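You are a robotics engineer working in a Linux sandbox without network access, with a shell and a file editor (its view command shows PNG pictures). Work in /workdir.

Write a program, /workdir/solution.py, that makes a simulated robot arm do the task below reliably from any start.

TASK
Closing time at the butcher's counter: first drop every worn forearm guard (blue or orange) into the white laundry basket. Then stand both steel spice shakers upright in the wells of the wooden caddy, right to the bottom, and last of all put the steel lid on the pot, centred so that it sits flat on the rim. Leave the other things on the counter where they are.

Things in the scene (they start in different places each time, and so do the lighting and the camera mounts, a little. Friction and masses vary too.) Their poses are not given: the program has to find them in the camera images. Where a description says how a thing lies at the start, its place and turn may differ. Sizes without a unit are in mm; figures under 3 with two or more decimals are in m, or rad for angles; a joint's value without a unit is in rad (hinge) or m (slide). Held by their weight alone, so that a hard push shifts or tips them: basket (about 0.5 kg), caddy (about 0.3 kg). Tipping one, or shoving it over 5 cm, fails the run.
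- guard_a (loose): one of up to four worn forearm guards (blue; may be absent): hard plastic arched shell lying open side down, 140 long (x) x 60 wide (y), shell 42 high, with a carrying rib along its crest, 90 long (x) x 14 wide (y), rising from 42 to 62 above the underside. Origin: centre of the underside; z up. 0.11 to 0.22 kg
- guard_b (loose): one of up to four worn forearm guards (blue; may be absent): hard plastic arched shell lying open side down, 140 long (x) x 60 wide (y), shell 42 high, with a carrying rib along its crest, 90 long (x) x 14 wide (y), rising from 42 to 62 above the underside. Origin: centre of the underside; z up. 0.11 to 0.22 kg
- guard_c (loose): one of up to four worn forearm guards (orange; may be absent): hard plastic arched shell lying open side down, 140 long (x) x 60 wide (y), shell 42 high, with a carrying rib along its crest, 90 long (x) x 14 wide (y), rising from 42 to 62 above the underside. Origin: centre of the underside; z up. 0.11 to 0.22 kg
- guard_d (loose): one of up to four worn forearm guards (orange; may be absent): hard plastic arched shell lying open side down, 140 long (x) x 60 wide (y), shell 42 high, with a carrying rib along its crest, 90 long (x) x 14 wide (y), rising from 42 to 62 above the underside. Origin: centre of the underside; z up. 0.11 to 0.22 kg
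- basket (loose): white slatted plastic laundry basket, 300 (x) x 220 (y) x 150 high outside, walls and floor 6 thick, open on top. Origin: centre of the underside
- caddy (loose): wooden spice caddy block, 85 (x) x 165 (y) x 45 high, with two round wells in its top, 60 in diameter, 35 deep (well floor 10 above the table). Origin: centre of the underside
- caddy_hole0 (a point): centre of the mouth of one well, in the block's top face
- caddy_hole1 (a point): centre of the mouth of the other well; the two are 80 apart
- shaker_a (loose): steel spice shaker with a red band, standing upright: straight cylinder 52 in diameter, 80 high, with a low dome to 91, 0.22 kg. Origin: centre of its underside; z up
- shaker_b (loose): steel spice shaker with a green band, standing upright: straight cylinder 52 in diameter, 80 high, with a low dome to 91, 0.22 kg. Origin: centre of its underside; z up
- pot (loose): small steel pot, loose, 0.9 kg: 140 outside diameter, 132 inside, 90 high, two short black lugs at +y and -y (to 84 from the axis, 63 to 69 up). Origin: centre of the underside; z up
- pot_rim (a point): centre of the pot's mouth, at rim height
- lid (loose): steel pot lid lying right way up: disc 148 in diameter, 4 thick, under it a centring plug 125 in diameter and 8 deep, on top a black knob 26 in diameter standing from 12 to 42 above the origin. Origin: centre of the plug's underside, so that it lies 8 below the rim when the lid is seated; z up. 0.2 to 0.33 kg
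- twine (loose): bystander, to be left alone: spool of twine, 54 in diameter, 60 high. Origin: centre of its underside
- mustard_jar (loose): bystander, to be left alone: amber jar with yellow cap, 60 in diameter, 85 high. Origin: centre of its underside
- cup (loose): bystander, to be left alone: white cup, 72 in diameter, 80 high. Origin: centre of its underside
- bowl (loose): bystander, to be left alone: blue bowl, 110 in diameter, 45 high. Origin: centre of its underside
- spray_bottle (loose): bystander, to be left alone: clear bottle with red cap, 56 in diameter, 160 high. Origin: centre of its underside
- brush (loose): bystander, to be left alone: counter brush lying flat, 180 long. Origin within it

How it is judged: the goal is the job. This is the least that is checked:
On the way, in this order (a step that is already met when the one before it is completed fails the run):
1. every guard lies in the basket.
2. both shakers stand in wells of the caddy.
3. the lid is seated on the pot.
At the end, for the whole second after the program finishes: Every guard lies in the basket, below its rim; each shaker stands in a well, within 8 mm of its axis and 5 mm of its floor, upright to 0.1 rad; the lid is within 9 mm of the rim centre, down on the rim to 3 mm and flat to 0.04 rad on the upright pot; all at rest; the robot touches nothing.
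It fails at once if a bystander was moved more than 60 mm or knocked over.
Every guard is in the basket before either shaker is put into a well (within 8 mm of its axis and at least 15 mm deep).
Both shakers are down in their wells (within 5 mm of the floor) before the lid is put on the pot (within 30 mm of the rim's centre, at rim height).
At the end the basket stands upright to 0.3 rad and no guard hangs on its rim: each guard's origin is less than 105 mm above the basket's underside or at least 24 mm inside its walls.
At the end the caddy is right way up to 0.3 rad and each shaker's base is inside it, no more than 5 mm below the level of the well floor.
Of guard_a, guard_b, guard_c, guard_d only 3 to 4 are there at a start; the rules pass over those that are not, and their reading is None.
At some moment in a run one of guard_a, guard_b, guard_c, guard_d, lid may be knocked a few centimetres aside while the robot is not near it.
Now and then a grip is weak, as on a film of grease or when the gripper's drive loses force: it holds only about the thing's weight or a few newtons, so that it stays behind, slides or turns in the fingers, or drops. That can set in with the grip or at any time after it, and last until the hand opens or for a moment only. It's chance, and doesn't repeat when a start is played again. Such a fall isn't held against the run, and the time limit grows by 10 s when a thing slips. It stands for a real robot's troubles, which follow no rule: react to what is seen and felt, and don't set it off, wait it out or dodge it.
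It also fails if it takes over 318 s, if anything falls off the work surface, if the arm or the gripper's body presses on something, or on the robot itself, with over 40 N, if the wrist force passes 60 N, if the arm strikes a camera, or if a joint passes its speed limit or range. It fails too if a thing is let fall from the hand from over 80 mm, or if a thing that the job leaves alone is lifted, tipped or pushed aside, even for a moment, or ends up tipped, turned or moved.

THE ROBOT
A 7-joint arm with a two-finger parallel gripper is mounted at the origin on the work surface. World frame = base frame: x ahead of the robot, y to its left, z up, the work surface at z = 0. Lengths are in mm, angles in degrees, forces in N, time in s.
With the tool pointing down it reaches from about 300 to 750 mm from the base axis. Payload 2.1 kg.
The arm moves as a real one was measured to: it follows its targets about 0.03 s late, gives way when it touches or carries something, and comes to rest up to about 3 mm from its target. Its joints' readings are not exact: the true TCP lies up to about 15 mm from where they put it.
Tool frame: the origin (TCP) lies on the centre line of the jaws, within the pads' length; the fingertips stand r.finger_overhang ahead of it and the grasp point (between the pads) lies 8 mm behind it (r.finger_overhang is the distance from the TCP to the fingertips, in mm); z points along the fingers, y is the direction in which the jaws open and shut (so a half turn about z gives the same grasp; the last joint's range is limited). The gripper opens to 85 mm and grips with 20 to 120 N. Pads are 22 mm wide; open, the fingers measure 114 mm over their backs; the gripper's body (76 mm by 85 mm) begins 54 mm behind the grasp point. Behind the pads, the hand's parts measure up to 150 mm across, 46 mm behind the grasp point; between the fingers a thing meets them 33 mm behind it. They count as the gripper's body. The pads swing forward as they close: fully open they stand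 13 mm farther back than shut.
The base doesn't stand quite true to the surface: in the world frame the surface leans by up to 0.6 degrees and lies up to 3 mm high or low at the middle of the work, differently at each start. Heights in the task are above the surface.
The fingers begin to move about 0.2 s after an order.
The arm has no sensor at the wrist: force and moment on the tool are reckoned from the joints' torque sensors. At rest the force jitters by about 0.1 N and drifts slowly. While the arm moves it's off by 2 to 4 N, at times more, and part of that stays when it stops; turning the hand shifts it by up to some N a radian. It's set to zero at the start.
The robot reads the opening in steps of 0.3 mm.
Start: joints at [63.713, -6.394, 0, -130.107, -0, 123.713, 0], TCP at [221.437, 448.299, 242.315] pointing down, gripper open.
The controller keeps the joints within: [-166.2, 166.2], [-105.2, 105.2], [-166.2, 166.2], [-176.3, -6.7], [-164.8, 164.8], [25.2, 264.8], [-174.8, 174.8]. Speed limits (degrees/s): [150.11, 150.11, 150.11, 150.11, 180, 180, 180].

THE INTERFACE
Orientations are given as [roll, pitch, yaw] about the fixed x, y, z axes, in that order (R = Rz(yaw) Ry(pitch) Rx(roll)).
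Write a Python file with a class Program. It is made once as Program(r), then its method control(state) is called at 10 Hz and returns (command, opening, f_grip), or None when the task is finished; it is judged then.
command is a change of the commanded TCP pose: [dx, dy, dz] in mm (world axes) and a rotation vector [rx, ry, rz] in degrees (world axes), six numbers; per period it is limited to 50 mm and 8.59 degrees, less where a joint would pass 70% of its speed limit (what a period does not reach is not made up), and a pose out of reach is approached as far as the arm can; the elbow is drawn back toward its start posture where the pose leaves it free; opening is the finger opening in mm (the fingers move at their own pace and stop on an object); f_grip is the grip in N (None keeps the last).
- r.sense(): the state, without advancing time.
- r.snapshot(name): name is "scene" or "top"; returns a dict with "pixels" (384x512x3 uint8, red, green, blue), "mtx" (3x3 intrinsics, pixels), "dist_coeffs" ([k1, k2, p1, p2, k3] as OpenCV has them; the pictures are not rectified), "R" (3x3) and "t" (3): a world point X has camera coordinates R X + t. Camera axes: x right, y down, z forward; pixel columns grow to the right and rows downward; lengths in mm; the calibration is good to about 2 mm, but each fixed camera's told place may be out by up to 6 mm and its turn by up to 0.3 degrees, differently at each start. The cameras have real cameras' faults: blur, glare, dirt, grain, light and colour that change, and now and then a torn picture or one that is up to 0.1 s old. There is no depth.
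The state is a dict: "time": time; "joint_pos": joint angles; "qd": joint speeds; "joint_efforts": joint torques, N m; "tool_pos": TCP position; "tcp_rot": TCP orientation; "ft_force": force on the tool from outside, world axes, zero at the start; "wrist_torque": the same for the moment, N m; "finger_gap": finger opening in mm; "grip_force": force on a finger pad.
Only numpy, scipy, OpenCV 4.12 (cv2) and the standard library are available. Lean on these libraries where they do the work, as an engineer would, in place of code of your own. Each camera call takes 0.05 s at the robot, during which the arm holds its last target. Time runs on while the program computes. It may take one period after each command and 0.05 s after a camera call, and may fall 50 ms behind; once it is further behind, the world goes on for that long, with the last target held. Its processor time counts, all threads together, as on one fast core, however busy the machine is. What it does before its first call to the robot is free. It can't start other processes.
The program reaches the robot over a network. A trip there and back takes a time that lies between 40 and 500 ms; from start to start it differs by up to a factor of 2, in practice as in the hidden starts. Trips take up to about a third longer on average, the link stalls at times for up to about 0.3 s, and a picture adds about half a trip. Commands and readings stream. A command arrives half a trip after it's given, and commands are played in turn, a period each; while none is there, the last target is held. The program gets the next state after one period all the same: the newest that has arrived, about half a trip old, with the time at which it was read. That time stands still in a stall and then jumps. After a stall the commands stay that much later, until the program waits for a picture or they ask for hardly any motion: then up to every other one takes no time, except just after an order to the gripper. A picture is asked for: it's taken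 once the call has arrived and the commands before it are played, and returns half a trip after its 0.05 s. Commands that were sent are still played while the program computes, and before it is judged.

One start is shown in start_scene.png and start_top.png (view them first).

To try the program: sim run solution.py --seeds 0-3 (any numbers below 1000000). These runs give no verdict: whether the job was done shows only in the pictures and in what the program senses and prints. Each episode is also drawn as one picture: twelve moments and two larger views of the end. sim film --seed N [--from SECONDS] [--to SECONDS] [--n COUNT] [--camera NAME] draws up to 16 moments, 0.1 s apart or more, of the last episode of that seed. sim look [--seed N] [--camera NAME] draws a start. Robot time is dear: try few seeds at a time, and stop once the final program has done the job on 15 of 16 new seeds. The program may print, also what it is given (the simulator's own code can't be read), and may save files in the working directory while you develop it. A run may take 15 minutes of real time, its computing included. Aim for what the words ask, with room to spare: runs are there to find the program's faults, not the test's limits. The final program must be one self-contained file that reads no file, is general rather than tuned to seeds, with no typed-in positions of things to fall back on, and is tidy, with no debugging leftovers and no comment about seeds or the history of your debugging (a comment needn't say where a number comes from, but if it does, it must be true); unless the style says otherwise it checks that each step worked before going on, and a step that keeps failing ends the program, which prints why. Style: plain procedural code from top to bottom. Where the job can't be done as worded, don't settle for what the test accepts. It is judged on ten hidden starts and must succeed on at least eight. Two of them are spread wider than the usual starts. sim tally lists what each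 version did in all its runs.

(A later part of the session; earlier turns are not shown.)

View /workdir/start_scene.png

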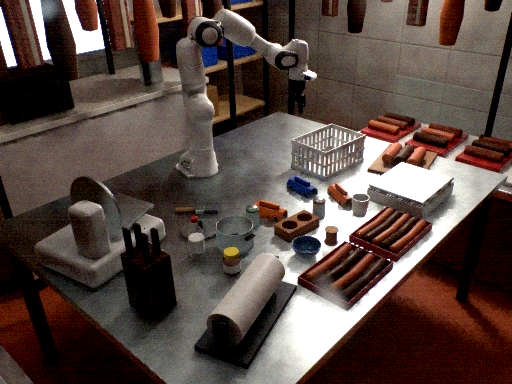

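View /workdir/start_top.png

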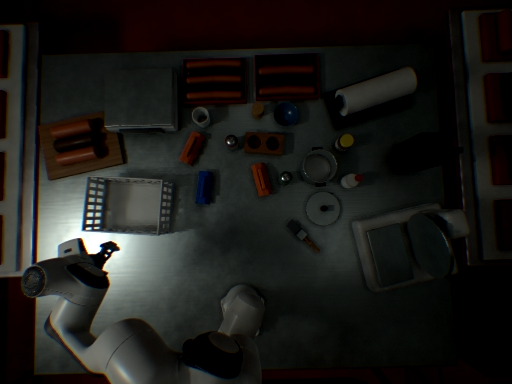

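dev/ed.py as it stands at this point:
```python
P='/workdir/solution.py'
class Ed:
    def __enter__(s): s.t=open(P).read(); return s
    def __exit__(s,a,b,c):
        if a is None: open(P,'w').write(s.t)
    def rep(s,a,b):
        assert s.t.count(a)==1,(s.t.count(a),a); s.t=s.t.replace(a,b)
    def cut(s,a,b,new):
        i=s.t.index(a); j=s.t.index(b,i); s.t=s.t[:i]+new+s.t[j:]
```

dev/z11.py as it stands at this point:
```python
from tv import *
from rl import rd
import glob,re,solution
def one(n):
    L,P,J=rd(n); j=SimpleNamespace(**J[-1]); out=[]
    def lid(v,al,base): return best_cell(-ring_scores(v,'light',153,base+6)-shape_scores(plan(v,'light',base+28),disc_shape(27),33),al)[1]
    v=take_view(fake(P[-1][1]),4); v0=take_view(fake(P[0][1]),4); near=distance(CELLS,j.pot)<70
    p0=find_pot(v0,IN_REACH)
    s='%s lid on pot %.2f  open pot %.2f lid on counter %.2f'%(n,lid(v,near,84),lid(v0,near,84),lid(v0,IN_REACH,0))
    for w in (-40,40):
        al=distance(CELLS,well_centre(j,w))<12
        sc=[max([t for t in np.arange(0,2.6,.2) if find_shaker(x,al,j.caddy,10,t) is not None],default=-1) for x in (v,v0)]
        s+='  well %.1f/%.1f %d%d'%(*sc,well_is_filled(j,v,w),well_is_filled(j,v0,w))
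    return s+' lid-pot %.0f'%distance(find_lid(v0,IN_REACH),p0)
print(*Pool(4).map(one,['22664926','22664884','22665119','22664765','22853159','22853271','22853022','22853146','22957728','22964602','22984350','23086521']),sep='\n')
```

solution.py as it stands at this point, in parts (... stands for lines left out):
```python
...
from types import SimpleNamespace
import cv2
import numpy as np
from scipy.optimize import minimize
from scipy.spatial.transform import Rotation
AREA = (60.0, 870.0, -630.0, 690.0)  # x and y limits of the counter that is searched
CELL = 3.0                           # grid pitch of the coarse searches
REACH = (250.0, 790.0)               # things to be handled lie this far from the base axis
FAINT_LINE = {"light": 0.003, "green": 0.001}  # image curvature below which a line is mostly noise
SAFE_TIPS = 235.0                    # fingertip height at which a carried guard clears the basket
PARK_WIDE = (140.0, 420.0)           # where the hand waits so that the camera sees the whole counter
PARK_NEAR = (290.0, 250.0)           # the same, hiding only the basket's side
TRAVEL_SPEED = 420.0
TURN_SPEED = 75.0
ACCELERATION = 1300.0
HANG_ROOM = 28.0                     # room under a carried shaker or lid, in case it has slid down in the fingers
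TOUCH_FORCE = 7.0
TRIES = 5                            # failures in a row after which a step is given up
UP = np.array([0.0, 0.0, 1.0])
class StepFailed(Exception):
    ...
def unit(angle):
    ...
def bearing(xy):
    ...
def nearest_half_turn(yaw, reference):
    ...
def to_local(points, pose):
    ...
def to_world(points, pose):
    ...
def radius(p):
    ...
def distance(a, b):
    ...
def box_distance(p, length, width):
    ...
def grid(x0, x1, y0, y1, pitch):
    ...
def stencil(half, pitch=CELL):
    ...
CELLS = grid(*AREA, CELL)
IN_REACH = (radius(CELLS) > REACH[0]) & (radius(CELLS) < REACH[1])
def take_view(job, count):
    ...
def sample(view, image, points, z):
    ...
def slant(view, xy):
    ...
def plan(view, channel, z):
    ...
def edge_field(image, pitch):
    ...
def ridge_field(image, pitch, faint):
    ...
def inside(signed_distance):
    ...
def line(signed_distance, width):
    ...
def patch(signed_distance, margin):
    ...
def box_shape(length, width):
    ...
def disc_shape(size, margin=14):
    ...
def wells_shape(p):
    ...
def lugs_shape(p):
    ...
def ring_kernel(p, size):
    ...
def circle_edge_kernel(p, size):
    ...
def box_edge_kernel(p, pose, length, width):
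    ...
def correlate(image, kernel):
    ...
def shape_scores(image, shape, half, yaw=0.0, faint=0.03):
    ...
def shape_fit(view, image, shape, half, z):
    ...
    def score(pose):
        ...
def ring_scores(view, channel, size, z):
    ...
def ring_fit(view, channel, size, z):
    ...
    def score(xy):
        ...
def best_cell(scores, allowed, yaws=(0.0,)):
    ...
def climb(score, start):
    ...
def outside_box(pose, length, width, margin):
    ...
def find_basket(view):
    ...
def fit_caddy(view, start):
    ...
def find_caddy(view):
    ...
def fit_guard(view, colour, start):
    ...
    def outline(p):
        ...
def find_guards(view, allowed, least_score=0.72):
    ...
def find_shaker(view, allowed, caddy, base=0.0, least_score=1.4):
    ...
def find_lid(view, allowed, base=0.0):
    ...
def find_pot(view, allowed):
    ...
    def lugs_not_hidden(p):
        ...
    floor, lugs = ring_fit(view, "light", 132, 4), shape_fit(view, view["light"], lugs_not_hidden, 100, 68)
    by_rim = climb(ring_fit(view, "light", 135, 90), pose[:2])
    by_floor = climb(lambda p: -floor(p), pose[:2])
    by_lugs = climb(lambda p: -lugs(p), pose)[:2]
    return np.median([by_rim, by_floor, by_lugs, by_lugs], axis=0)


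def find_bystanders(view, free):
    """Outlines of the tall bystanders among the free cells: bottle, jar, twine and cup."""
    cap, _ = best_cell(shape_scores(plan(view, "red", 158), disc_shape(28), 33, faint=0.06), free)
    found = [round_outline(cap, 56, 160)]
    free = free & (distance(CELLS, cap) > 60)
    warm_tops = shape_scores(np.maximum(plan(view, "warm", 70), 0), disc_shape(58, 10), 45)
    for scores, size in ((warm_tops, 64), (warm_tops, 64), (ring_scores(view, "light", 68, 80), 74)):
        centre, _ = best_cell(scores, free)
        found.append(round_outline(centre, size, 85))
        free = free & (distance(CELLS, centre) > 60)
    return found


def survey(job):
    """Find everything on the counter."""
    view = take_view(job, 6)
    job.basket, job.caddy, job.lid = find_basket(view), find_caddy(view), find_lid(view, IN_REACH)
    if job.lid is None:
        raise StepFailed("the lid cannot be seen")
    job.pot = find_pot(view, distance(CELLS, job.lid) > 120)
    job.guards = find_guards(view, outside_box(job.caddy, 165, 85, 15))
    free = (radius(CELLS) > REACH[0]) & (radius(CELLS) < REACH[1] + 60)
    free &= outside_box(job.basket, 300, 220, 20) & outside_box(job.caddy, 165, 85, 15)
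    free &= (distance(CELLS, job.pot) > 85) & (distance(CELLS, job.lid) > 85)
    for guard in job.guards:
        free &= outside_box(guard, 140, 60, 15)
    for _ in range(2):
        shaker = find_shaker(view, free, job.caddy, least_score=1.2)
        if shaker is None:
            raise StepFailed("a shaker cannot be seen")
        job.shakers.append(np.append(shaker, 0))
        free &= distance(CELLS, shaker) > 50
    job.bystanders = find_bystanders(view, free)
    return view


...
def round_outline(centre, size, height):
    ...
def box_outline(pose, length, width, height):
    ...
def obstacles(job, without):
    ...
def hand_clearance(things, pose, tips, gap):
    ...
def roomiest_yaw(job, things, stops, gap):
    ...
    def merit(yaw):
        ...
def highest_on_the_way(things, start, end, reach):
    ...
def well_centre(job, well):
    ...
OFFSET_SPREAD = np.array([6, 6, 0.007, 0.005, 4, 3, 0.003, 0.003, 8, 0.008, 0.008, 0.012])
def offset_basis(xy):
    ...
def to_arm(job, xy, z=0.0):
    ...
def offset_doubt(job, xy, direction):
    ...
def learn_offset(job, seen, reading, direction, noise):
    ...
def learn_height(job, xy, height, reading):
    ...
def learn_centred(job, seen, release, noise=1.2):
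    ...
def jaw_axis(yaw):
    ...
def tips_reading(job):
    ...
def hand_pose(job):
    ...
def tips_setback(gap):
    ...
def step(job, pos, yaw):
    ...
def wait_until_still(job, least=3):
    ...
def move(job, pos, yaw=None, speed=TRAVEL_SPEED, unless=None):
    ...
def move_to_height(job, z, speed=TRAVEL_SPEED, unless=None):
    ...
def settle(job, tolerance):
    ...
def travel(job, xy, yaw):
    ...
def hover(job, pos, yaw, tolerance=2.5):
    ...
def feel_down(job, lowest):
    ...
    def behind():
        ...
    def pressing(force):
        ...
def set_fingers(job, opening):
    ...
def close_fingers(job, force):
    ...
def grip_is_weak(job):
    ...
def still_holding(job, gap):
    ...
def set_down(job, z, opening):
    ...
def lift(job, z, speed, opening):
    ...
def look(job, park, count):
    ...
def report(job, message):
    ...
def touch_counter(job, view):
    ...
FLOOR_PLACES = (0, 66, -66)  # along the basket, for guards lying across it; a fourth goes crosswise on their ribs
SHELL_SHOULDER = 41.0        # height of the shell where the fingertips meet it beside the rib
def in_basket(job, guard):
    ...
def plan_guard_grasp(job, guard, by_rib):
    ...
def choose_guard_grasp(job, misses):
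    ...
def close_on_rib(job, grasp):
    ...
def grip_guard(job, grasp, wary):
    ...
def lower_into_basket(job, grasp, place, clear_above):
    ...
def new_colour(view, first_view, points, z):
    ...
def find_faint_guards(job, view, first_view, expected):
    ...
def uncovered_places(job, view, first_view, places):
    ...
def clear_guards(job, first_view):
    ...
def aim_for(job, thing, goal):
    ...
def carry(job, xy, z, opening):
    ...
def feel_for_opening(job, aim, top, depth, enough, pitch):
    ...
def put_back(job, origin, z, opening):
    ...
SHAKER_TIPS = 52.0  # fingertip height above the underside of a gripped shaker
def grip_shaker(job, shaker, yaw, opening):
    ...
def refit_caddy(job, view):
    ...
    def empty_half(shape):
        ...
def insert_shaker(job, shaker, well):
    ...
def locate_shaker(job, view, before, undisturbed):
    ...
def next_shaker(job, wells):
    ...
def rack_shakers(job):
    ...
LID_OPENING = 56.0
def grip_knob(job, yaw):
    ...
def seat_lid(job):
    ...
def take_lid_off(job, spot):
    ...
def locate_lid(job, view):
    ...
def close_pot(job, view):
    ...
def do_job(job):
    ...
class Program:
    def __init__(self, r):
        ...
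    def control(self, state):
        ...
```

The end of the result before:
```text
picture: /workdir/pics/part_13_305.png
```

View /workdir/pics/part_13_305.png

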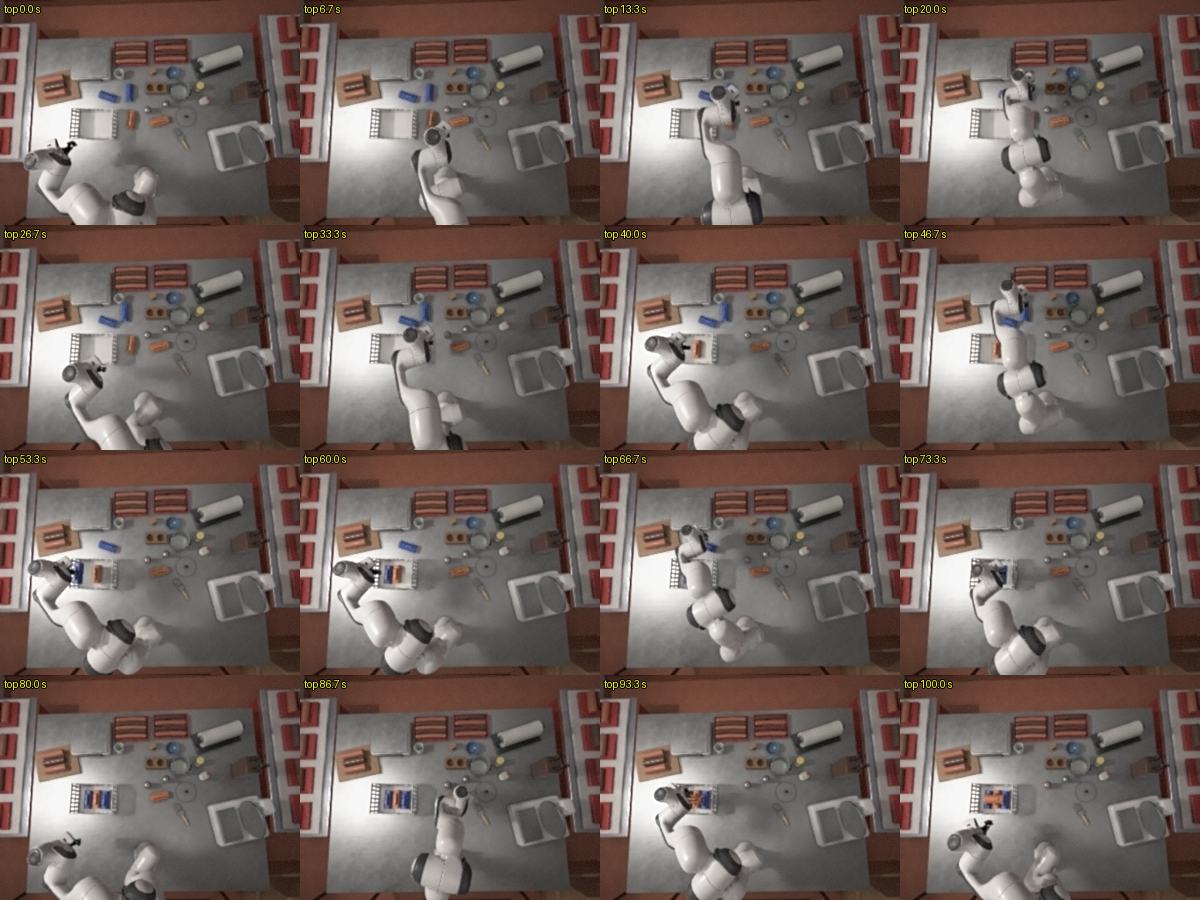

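```bash
cd /workdir && for t in "12 23.5" "24.5 26" "28 42" "52 60"; do set -- $t; sim film --seed 305 --from $1 --to $2 --n 2 --camera top; done; python - <<'E'
import cv2,numpy as np
r=[]
for k in range(14,18):
    a=cv2.imread('pics/part_%d_305.png'%k)
    r.append(np.vstack([cv2.resize(x[120:230,190:320],None,fx=3.6,fy=3.6,interpolation=cv2.INTER_CUBIC) for x in (a[:,:600],a[:,600:])]))
im=np.hstack(r)
for y in (70,70+396): im[y,:]=(0,255,255)
cv2.imwrite('/tmp/d.png',im)
E
```

View /tmp/d.png

```text
picture: /workdir/pics/part_14_305.png
picture: /workdir/pics/part_15_305.png
picture: /workdir/pics/part_16_305.png
picture: /workdir/pics/part_17_305.png
```

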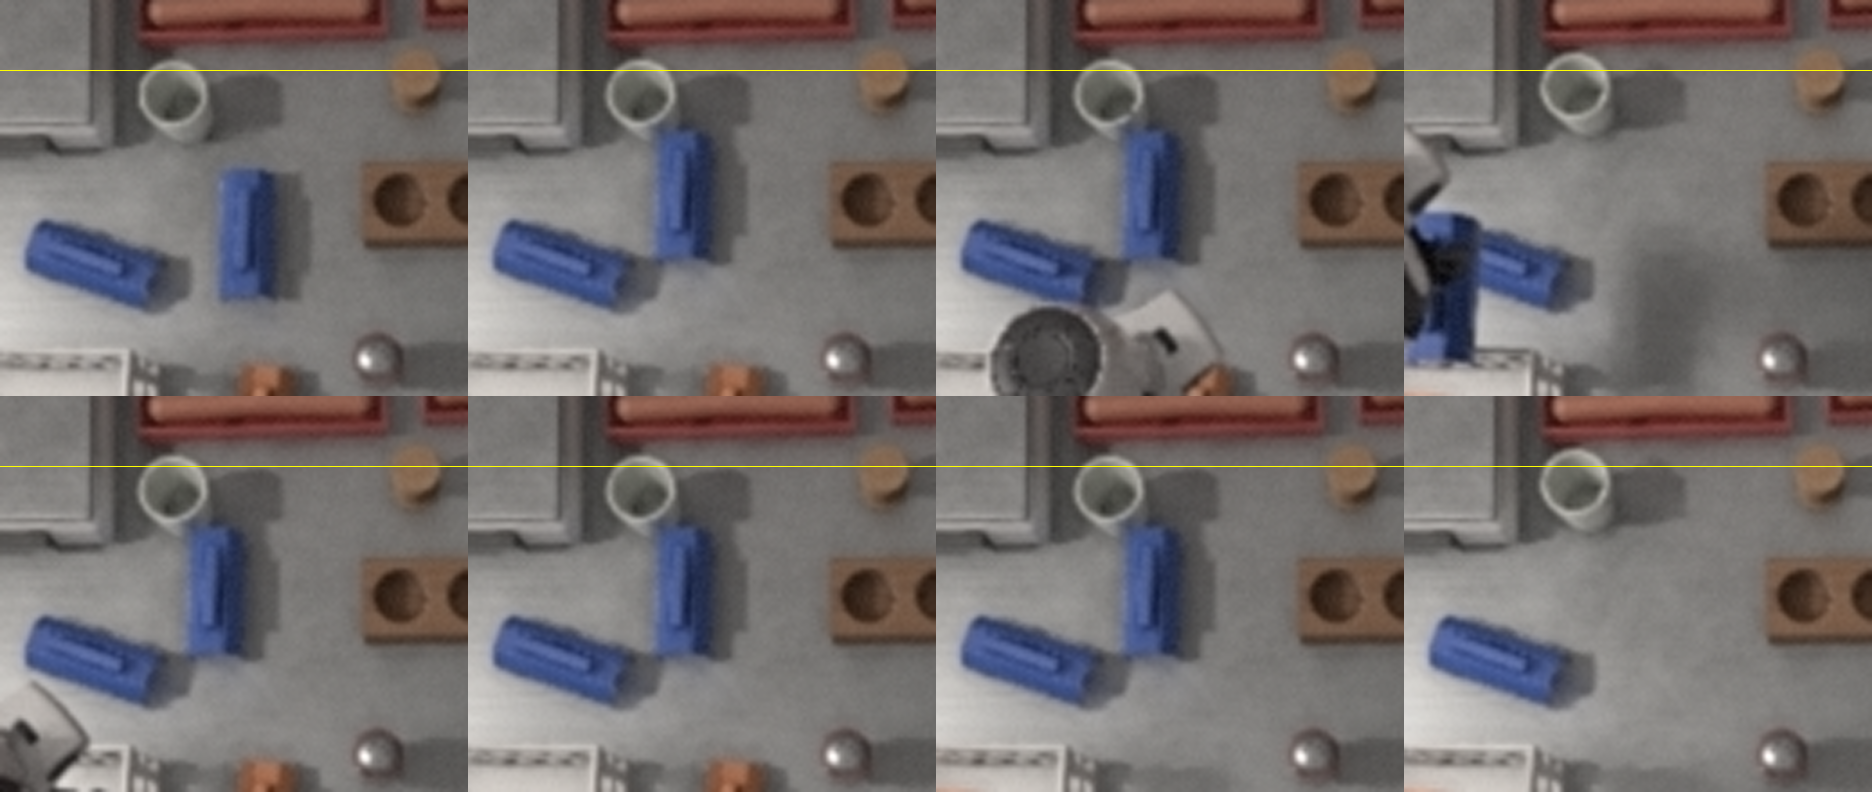

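```bash
cd /workdir && for t in "46 47.5" "48.3 49" "49.5 50" "50.4 51"; do set -- $t; sim film --seed 305 --from $1 --to $2 --n 2 --camera scene; done; python - <<'E'
import cv2,numpy as np
r=[]
for k in range(18,22):
    a=cv2.imread('pics/part_%d_305.png'%k)
    r.append(np.vstack([cv2.resize(x[170:290,350:480],None,fx=3.6,fy=3.6,interpolation=cv2.INTER_CUBIC) for x in (a[:,:600],a[:,600:])]))
im=np.hstack(r)
cv2.imwrite('/tmp/d.png',im)
E
```

View /tmp/d.png

```text
picture: /workdir/pics/part_18_305.png
picture: /workdir/pics/part_19_305.png
picture: /workdir/pics/part_20_305.png
picture: /workdir/pics/part_21_305.png
```

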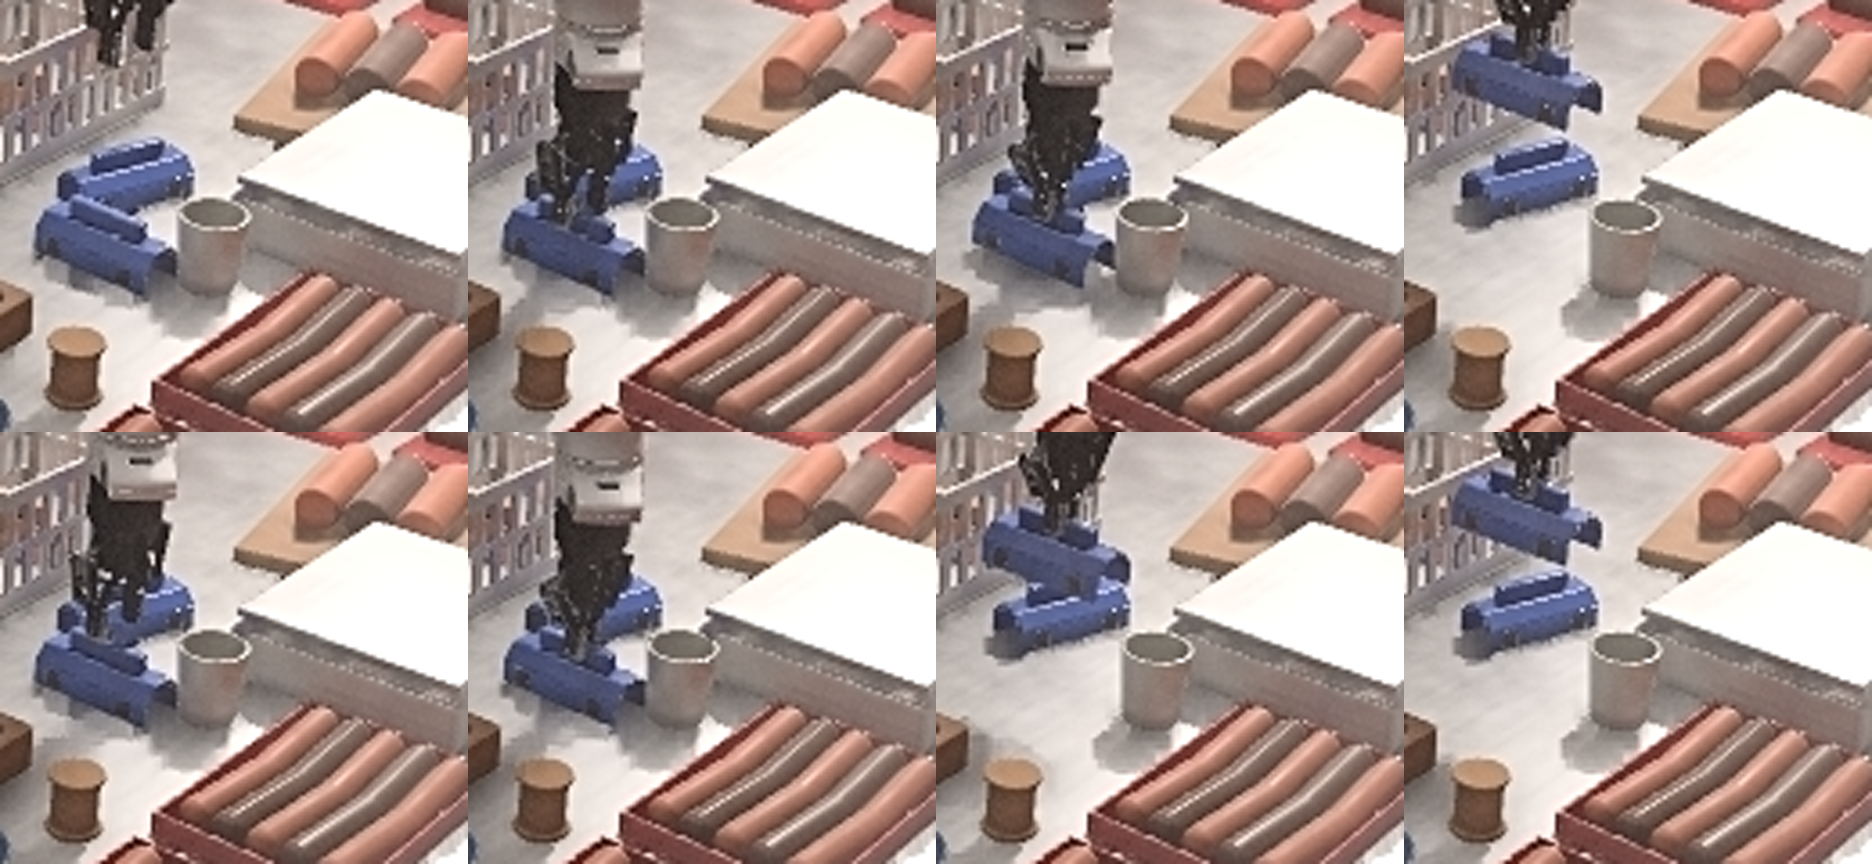

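```bash
cd /workdir/dev && cat tv.py; ls data | head -80; cat hook.py; cat rl.py
```

```bash
cd /workdir && python - <<'E'
import cv2,numpy as np
r=[]
for f in ['95_302','101_305','101_304','95_300']:
    a=cv2.imread('pics/film_%s.png'%f)[-450:]
    r.append(cv2.resize(a[200:290,730:900],None,fx=5,fy=5,interpolation=cv2.INTER_CUBIC))
cv2.imwrite('/tmp/d.png',np.vstack([np.hstack(r[:2]),np.hstack(r[2:])]))
E
```

View /tmp/d.png

```text
import sys,time; sys.path.insert(0,'/workdir')
from solution import *
import solution
from view import load
from multiprocessing import Pool
cv2.setNumThreads(1)
np.set_printoptions(precision=2,suppress=True,linewidth=200)
def px(v,p,z):
    c=np.asarray(p)@v['R'][:,:2].T+v['R'][:,2]*z+v['t']; return c[...,:2]/c[...,2:]*np.diag(v['mtx'])[:2]+v['mtx'][:2,2]
def fake(fr):
    it=iter(list(fr)*3)
    return SimpleNamespace(robot=SimpleNamespace(snapshot=lambda n:next(it)),shakers=[],filled=[])
def one(i):
    j=fake(load(i)['top']); t=time.time()
    try: v=survey(j)
    except StepFailed as e: print(i,e); return np.zeros((315,465,3),'uint8')
    g=[plan_guard_grasp(SimpleNamespace(**vars(j),offset_cov=np.diag(OFFSET_SPREAD**2)*.2),x,True) for x in j.guards]
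    print(i,len(j.guards),'%.1fs'%(time.time()-t),'room',np.array([x.room for x in g]).round(),'r',max(radius(x) for x in j.guards+j.shakers+[j.pot,j.lid]).round())
    a=v['pixels']/255.; a=(np.clip(a/np.percentile(a[70:280,70:380],90),0,1)**.6*230).astype('uint8')[70:280,70:380,::-1]
    im=cv2.resize(a,None,fx=1.5,fy=1.5,interpolation=cv2.INTER_CUBIC)
    O=obstacles(j,[0,0])
    for k,(o,h) in enumerate(O):
        col=(0,0,255) if k>=len(O)-4 else (0,255,255) if h==88 else (0,255,0)
        for u in (px(v,o,h)-[70,70]+.5)*1.5-.5: cv2.circle(im,tuple(np.round(u).astype(int)),0,col,-1)
    cv2.putText(im,str(i),(5,25),0,1,(0,255,255),2); return im
if __name__=='__main__':
    ims=Pool(4).map(one,range(64))
    for k in range(4): cv2.imwrite('/tmp/m%d.png'%k,np.vstack([np.hstack(ims[16*k+j:16*k+j+4]) for j in (0,4,8,12)]))
e1.pkl
run_22232883.pkl
run_22664765.pkl
run_22664884.pkl
run_22664926.pkl
run_22665119.pkl
run_22853022.pkl
run_22853146.pkl
run_22853159.pkl
run_22853271.pkl
run_22957728.pkl
run_22964602.pkl
run_22984350.pkl
run_23086521.pkl
run_23321616.pkl
run_23321648.pkl
run_23321717.pkl
run_23321738.pkl
run_23553341.pkl
run_23553390.pkl
run_23553394.pkl
run_23553523.pkl
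run_23595991.pkl
run_23747161.pkl
run_23747162.pkl
run_23747167.pkl
s0.pkl
s1.pkl
s10.pkl
s11.pkl
s12.pkl
s13.pkl
s14.pkl
s15.pkl
s16.pkl
s17.pkl
s18.pkl
s19.pkl
s2.pkl
s20.pkl
s21.pkl
s22.pkl
s23.pkl
s24.pkl
s25.pkl
s26.pkl
s27.pkl
s28.pkl
s29.pkl
s3.pkl
s30.pkl
s31.pkl
s32.pkl
s33.pkl
s34.pkl
s35.pkl
s36.pkl
s37.pkl
s38.pkl
s39.pkl
s4.pkl
s40.pkl
s41.pkl
s42.pkl
s43.pkl
s44.pkl
s45.pkl
s46.pkl
s47.pkl
s48.pkl
s49.pkl
s5.pkl
s50.pkl
s51.pkl
s52.pkl
s53.pkl
s54.pkl
s55.pkl
s56.pkl
s57.pkl

# ---- dev hooks
import pickle, time as _t
_tv=take_view; _lo=learn_offset; _P=Program
def take_view(job,count):
    class Rr:
        finger_overhang=job.robot.finger_overhang
        def snapshot(s,n):
            f=job.robot.snapshot(n); fr.append(f); return f
    fr=[]; v=_tv(SimpleNamespace(robot=Rr()),count); job.pics.append((job.state['time'],fr)); return v
def learn_offset(job,seen,reading,d,n):
    print('   learn at',seen.round(),'dir',d.round(2),'surprise %.1f doubt %.1f raw %.1f'%(d@(reading-to_arm(job,seen,seen[2])),offset_doubt(job,seen,d),d@(reading-seen)))
    return _lo(job,seen,reading,d,n)
class Program(_P):
    def __init__(s,r):
        _P.__init__(s,r); s.job.pics=[]; s.log=[]; s.n='/workdir/dev/data/run_%d.pkl'%(int(_t.time()*1000)%10**8); print(s.n); s.k=0; s.kp=0
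    def control(s,st):
        try: c=_P.control(s,st)
        except Exception:
            import traceback; print(traceback.format_exc()); c=None
        g=s.steps; names=[]
        while g is not None and hasattr(g,'gi_code'): names.append(g.gi_code.co_name); g=g.gi_yieldfrom
        s.log.append((st,s.job.pos,s.job.opening,names[1:-1]))
        if c is None or len(s.log)>=5:
            j={k:v for k,v in vars(s.job).items() if k not in('robot','pics')} if c is None or len(s.job.pics)>s.kp else None
            with open(s.n,'ab') as f: pickle.dump((s.log,s.job.pics[s.kp:],j),f)
            s.log=[]; s.kp=len(s.job.pics)
        return c
_fo=feel_for_opening
def feel_for_opening(job,aim,top,*a):
    r=yield from _fo(job,aim,top,*a); print('   opening: hand-aim',(tips_reading(job)-aim).round(1)); return r
_ll=locate_lid
def locate_lid(job,view):
    r=_ll(job,view); print('   lid',r.round(1),'lid-pot',(r[:2]-job.pot).round(1)); return r
_rc=refit_caddy
def refit_caddy(job,view):
    c=job.caddy; _rc(job,view); print('   caddy shift',(job.caddy-c).round(1))
import pickle,sys,glob,os,numpy as np
np.set_printoptions(precision=1,suppress=True,linewidth=200)
def rd(n=None):
    n=max(glob.glob('/workdir/dev/data/run_*'),key=os.path.getmtime) if n in (None,'-') else '/workdir/dev/data/run_%s.pkl'%n
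    L=[];P=[];J=[]
    with open(n,'rb') as f:
        while True:
            try: l,p,j=pickle.load(f)
            except EOFError: break
            L+=l;P+=p
            if j: J.append(j)
    return L,P,J
if __name__=='__main__':
    L,P,J=rd(sys.argv[1]); a,b=map(float,sys.argv[2:4]); last=None
    for st,pos,op,n in L:
        if a<=st['time']<=b and (n!=last or len(sys.argv)>4):
            tip=st['tool_pos']-[0,0,11]; print('%.1f'%st['time'],tip,tip-pos,'F',st['ft_force'],'gap %.1f %.0f'%(st['finger_gap'],st['grip_force']),'/'.join(n[-3:]))
        last=n
```

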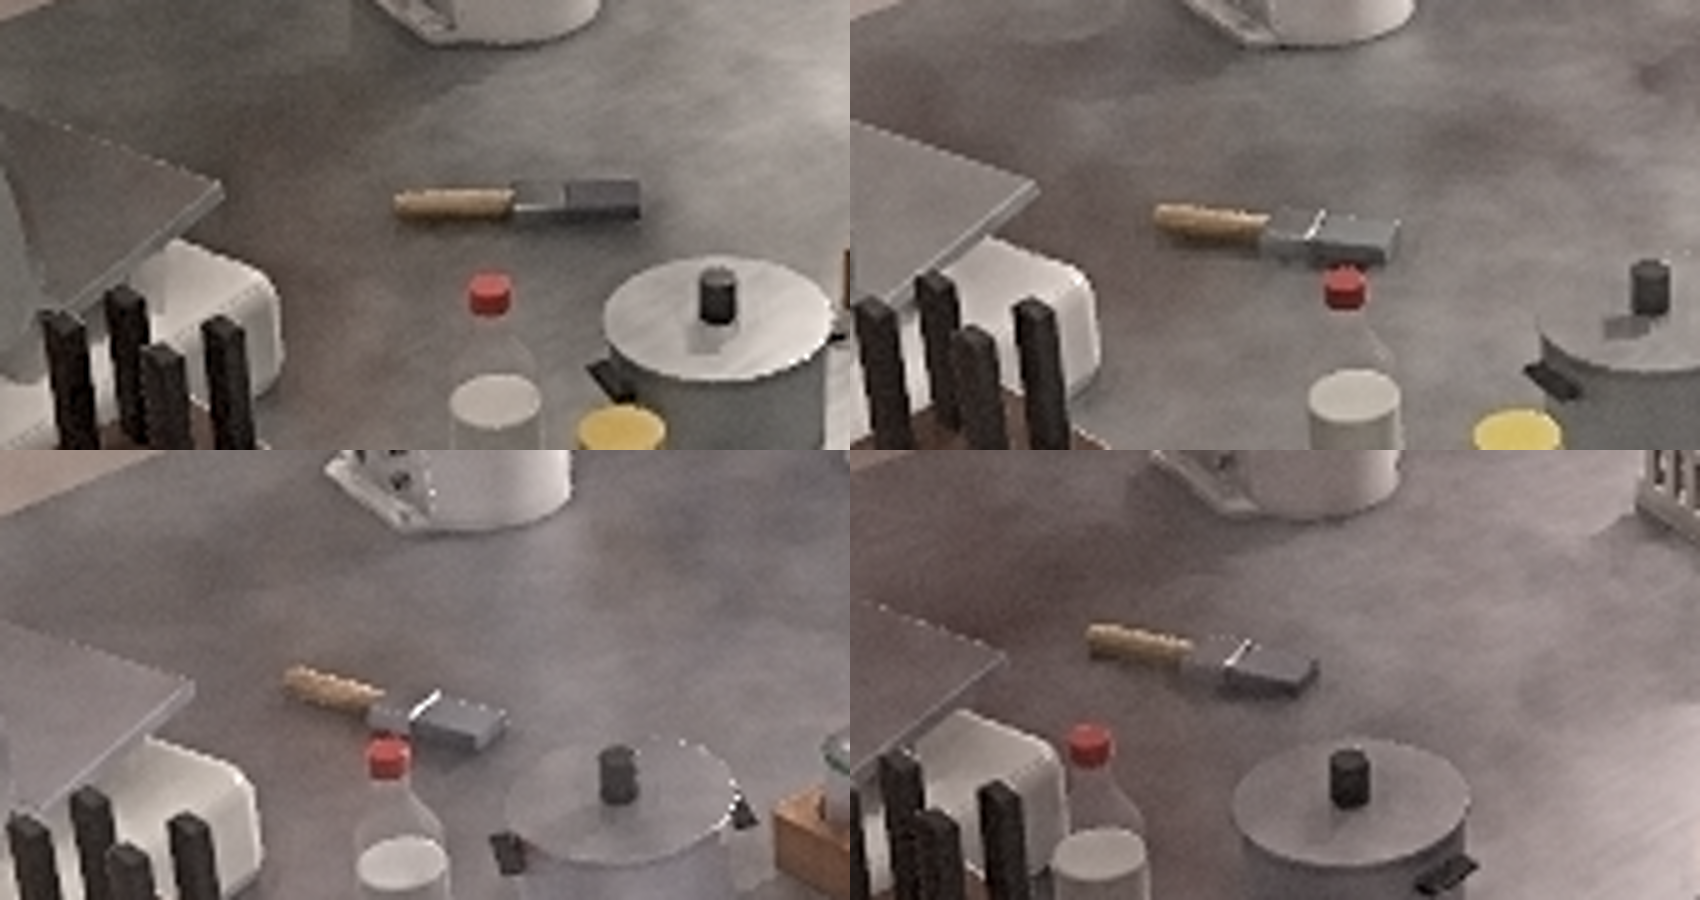

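```bash
cd /workdir/dev && cp ../solution.py v12.py && python - <<'E'
from ed import Ed
with Ed() as e:
    e.cut("def find_bystanders","def survey",'''def find_brush(view, free):
    """Pose of the brush, from its wooden handle and its dark head."""
    warm, light = plan(view, "warm", 15), plan(view, "light", 15)
    yaws = np.arange(0, 360, 12.0)
    scores = [shape_scores(warm, lambda p: patch(box_distance(p + [52, 0], 76, 16), 14), 105, a, 0.01)
              - shape_scores(light, lambda p: patch(box_distance(p - [60, 0], 60, 44), 10), 105, a) for a in yaws]
    return best_cell(scores, free, yaws)[0]


def find_bystanders(view, free):
    """Outlines of the bystanders among the free cells: bottle, bowl, jar, twine, cup and brush."""
    warm_tops = shape_scores(np.maximum(plan(view, "warm", 70), 0), disc_shape(58, 10), 45)
    kinds = [(shape_scores(plan(view, "red", 158), disc_shape(28), 33, faint=0.06), 56, 160),
             (shape_scores(-plan(view, "warm", 40), disc_shape(110), 75), 112, 45),
             (warm_tops, 64, 85), (warm_tops, 64, 85), (ring_scores(view, "light", 68, 80), 74, 85)]
    found = []
    for scores, size, height in kinds:
        centre, _ = best_cell(scores, free)
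        found.append(round_outline(centre, size, height))
        free = free & (distance(CELLS, centre) > size / 2 + 28)
    return found + [box_outline(find_brush(view, free), 180, 46, 22)]


''')
E
sed -i 's/len(O)-4/len(O)-6/' tv.py; python tv.py | sort -n | awk '{print $1,$2,$3}' | tr '\n' ';'
```

View /tmp/m0.png

```text
0 3 3.3s;1 3 3.2s;2 3 3.3s;3 3 3.3s;4 3 3.3s;5 4 3.2s;6 3 3.3s;7 4 3.3s;8 3 3.2s;9 4 3.3s;10 4 3.3s;11 3 3.3s;12 4 3.3s;13 3 3.2s;14 4 3.4s;15 4 3.3s;16 4 3.3s;17 4 3.3s;18 3 3.3s;19 3 3.3s;20 4 3.3s;21 3 3.3s;22 4 3.3s;23 3 3.3s;24 4 3.4s;25 3 3.3s;26 4 3.4s;27 4 3.3s;28 4 3.3s;29 3 3.2s;30 4 3.3s;31 4 3.4s;32 3 3.2s;33 4 3.2s;34 4 3.2s;35 3 3.2s;36 3 3.2s;37 3 3.2s;38 3 3.2s;39 3 3.2s;40 3 3.2s;41 4 3.2s;42 4 3.3s;43 4 3.3s;44 3 3.3s;45 3 3.3s;46 3 3.3s;47 4 3.4s;48 3 3.2s;49 4 3.2s;50 4 3.3s;51 4 3.2s;52 3 3.3s;53 4 3.3s;54 3 3.2s;55 3 3.2s;56 3 3.2s;57 4 3.3s;58 3 3.2s;59 3 3.2s;60 4 3.2s;61 4 3.2s;62 3 3.2s;63 4 3.2s;
```

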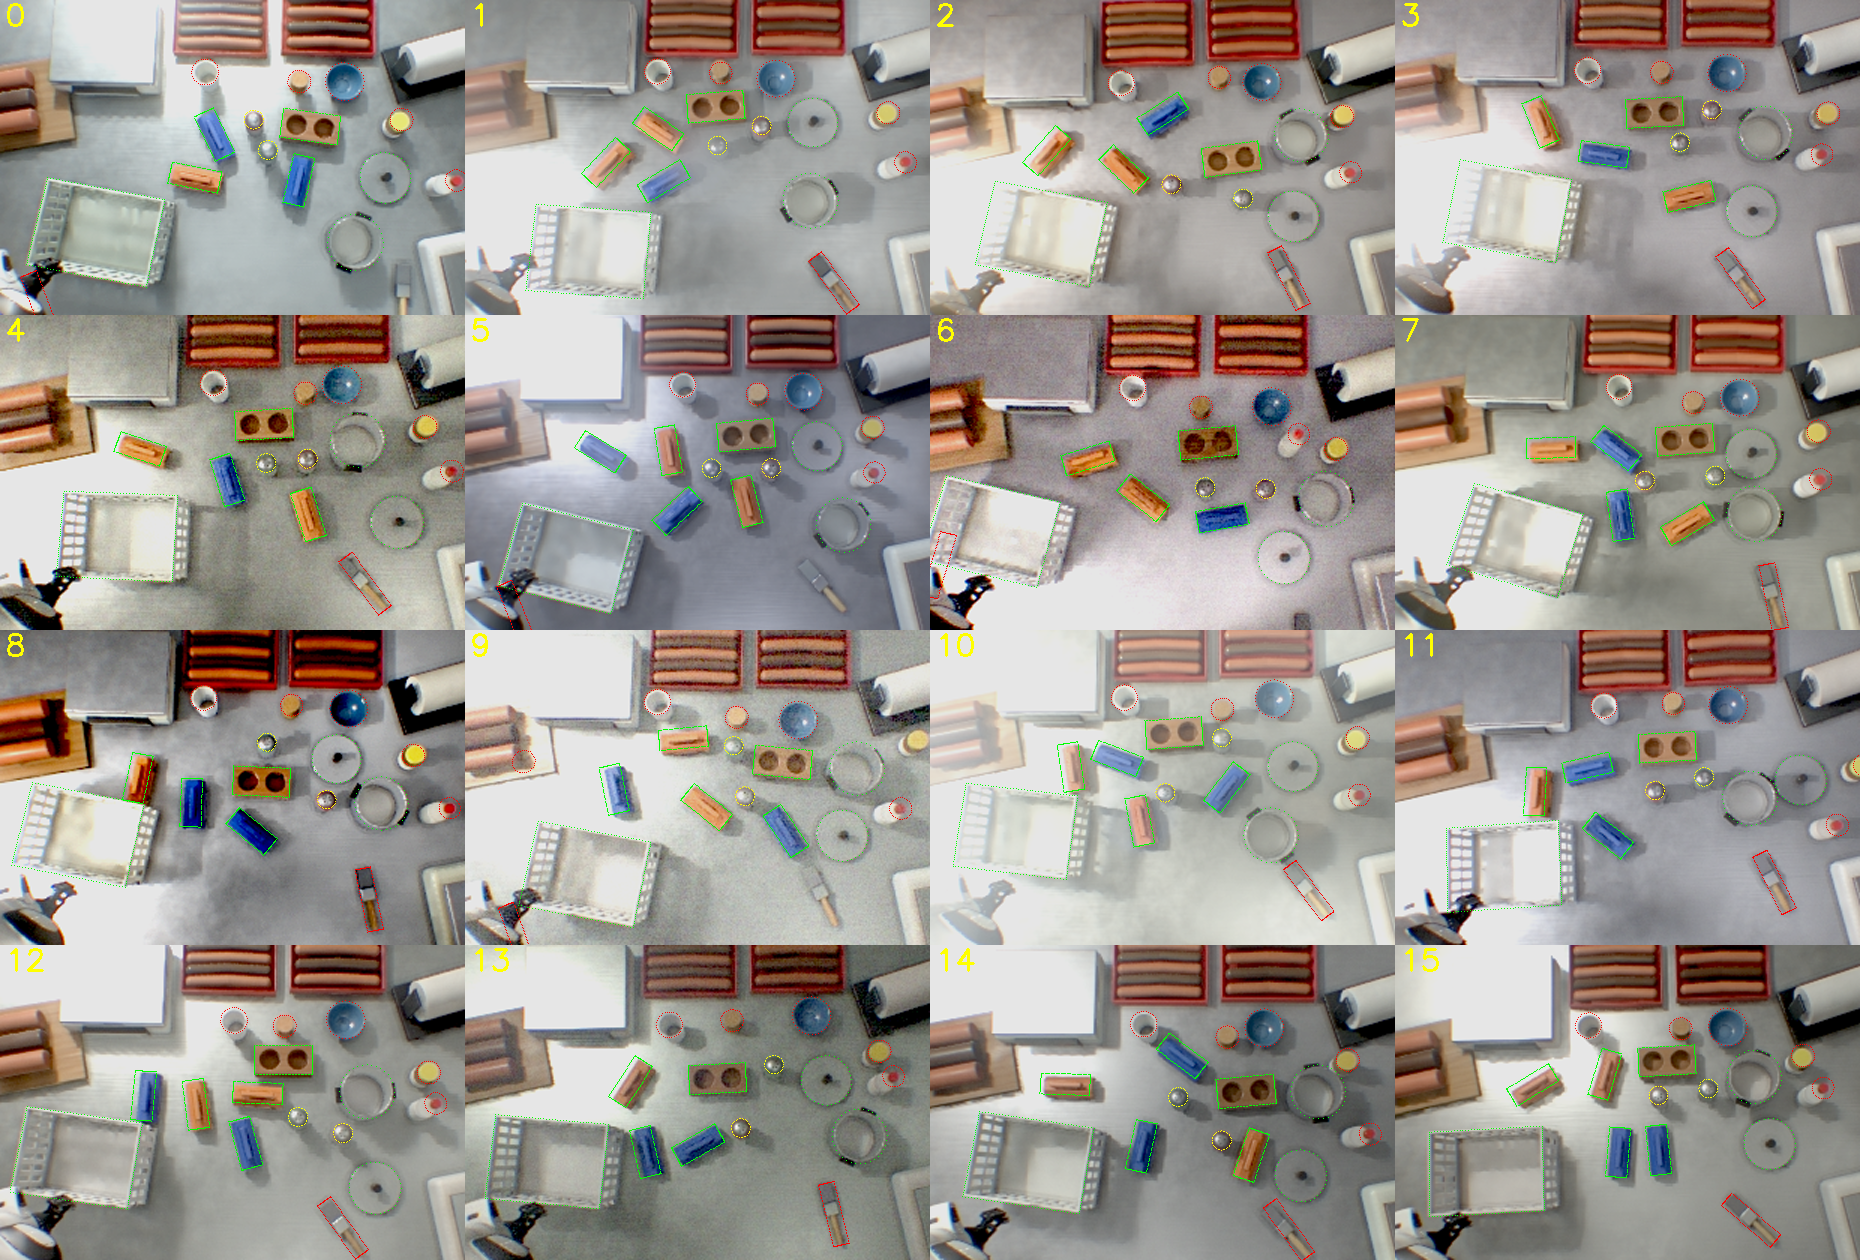

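```bash
cd /workdir/dev && python - <<'E'
from ed import Ed
with Ed() as e:
    e.rep('''bottle, bowl, jar, twine, cup and brush."""''','''bottle, bowl, jar, twine and cup."""''')
    e.rep('''    return found + [box_outline(find_brush(view, free), 180, 46, 22)]''','''    return found''')
    e.rep('''    job.bystanders = find_bystanders(view, free)
''','''    near_lid_or_pot = np.minimum(distance(CELLS, job.lid), distance(CELLS, job.pot)) < 300
    job.bystanders = find_bystanders(view, free) + [box_outline(find_brush(view, free & near_lid_or_pot), 180, 46, 22)]
''')
E
cat > z12.py <<'E'
from tv import *
def one(i):
    j=fake(load(i)['top']); v=survey(j)
    a=v['pixels']/255.; a=(np.clip(a/np.percentile(a[70:280,70:380],90),0,1)**.6*230).astype('uint8')[170:320,250:400,::-1]
    im=cv2.resize(a,None,fx=1.2,fy=1.2,interpolation=cv2.INTER_CUBIC)
    o,h=j.bystanders[-1]
    for u in (px(v,o,h)-[250,170]+.5)*1.2-.5: cv2.circle(im,tuple(np.round(u).astype(int)),0,(0,0,255),-1)
    cv2.putText(im,str(i),(5,15),0,.6,(0,255,255),2)
    gr=[min(box_distance(to_local(o,g),140,60).min() for o,h in j.bystanders) for g in j.guards]
    return im,(i,round(min(gr)),round(min(distance(o,j.lid).min()-74 for o,h in j.bystanders)),round(min(distance(o,s).min()-26 for o,h in j.bystanders for s in j.shakers)),round(min(distance(o,j.pot).min()-74 for o,h in j.bystanders[:-1])))
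R=Pool(4).map(one,range(64)); ims=[r[0] for r in R]
cv2.imwrite('/tmp/d.png',np.vstack([np.hstack(ims[j:j+8]) for j in range(0,64,8)]))
A=np.array([r[1] for r in R])
for k,n in zip((1,2,3,4),('guard','lid','shaker','lid on pot')): print(n,[tuple(x) for x in A[np.argsort(A[:,k])[:10]][:,[0,k]].tolist()])
E
python z12.py
```

View /tmp/d.png

```text
guard [(25, 13), (45, 17), (51, 17), (22, 20), (15, 21), (48, 21), (24, 21), (23, 22), (42, 22), (26, 22)]
lid [(37, 15), (8, 17), (53, 17), (2, 19), (18, 19), (45, 20), (46, 20), (44, 21), (42, 21), (14, 23)]
shaker [(10, 24), (9, 25), (39, 29), (63, 34), (22, 41), (27, 43), (17, 44), (3, 48), (40, 49), (43, 58)]
lid on pot [(14, 18), (39, 22), (62, 23), (2, 24), (44, 25), (19, 26), (50, 27), (24, 27), (56, 28), (41, 31)]
```

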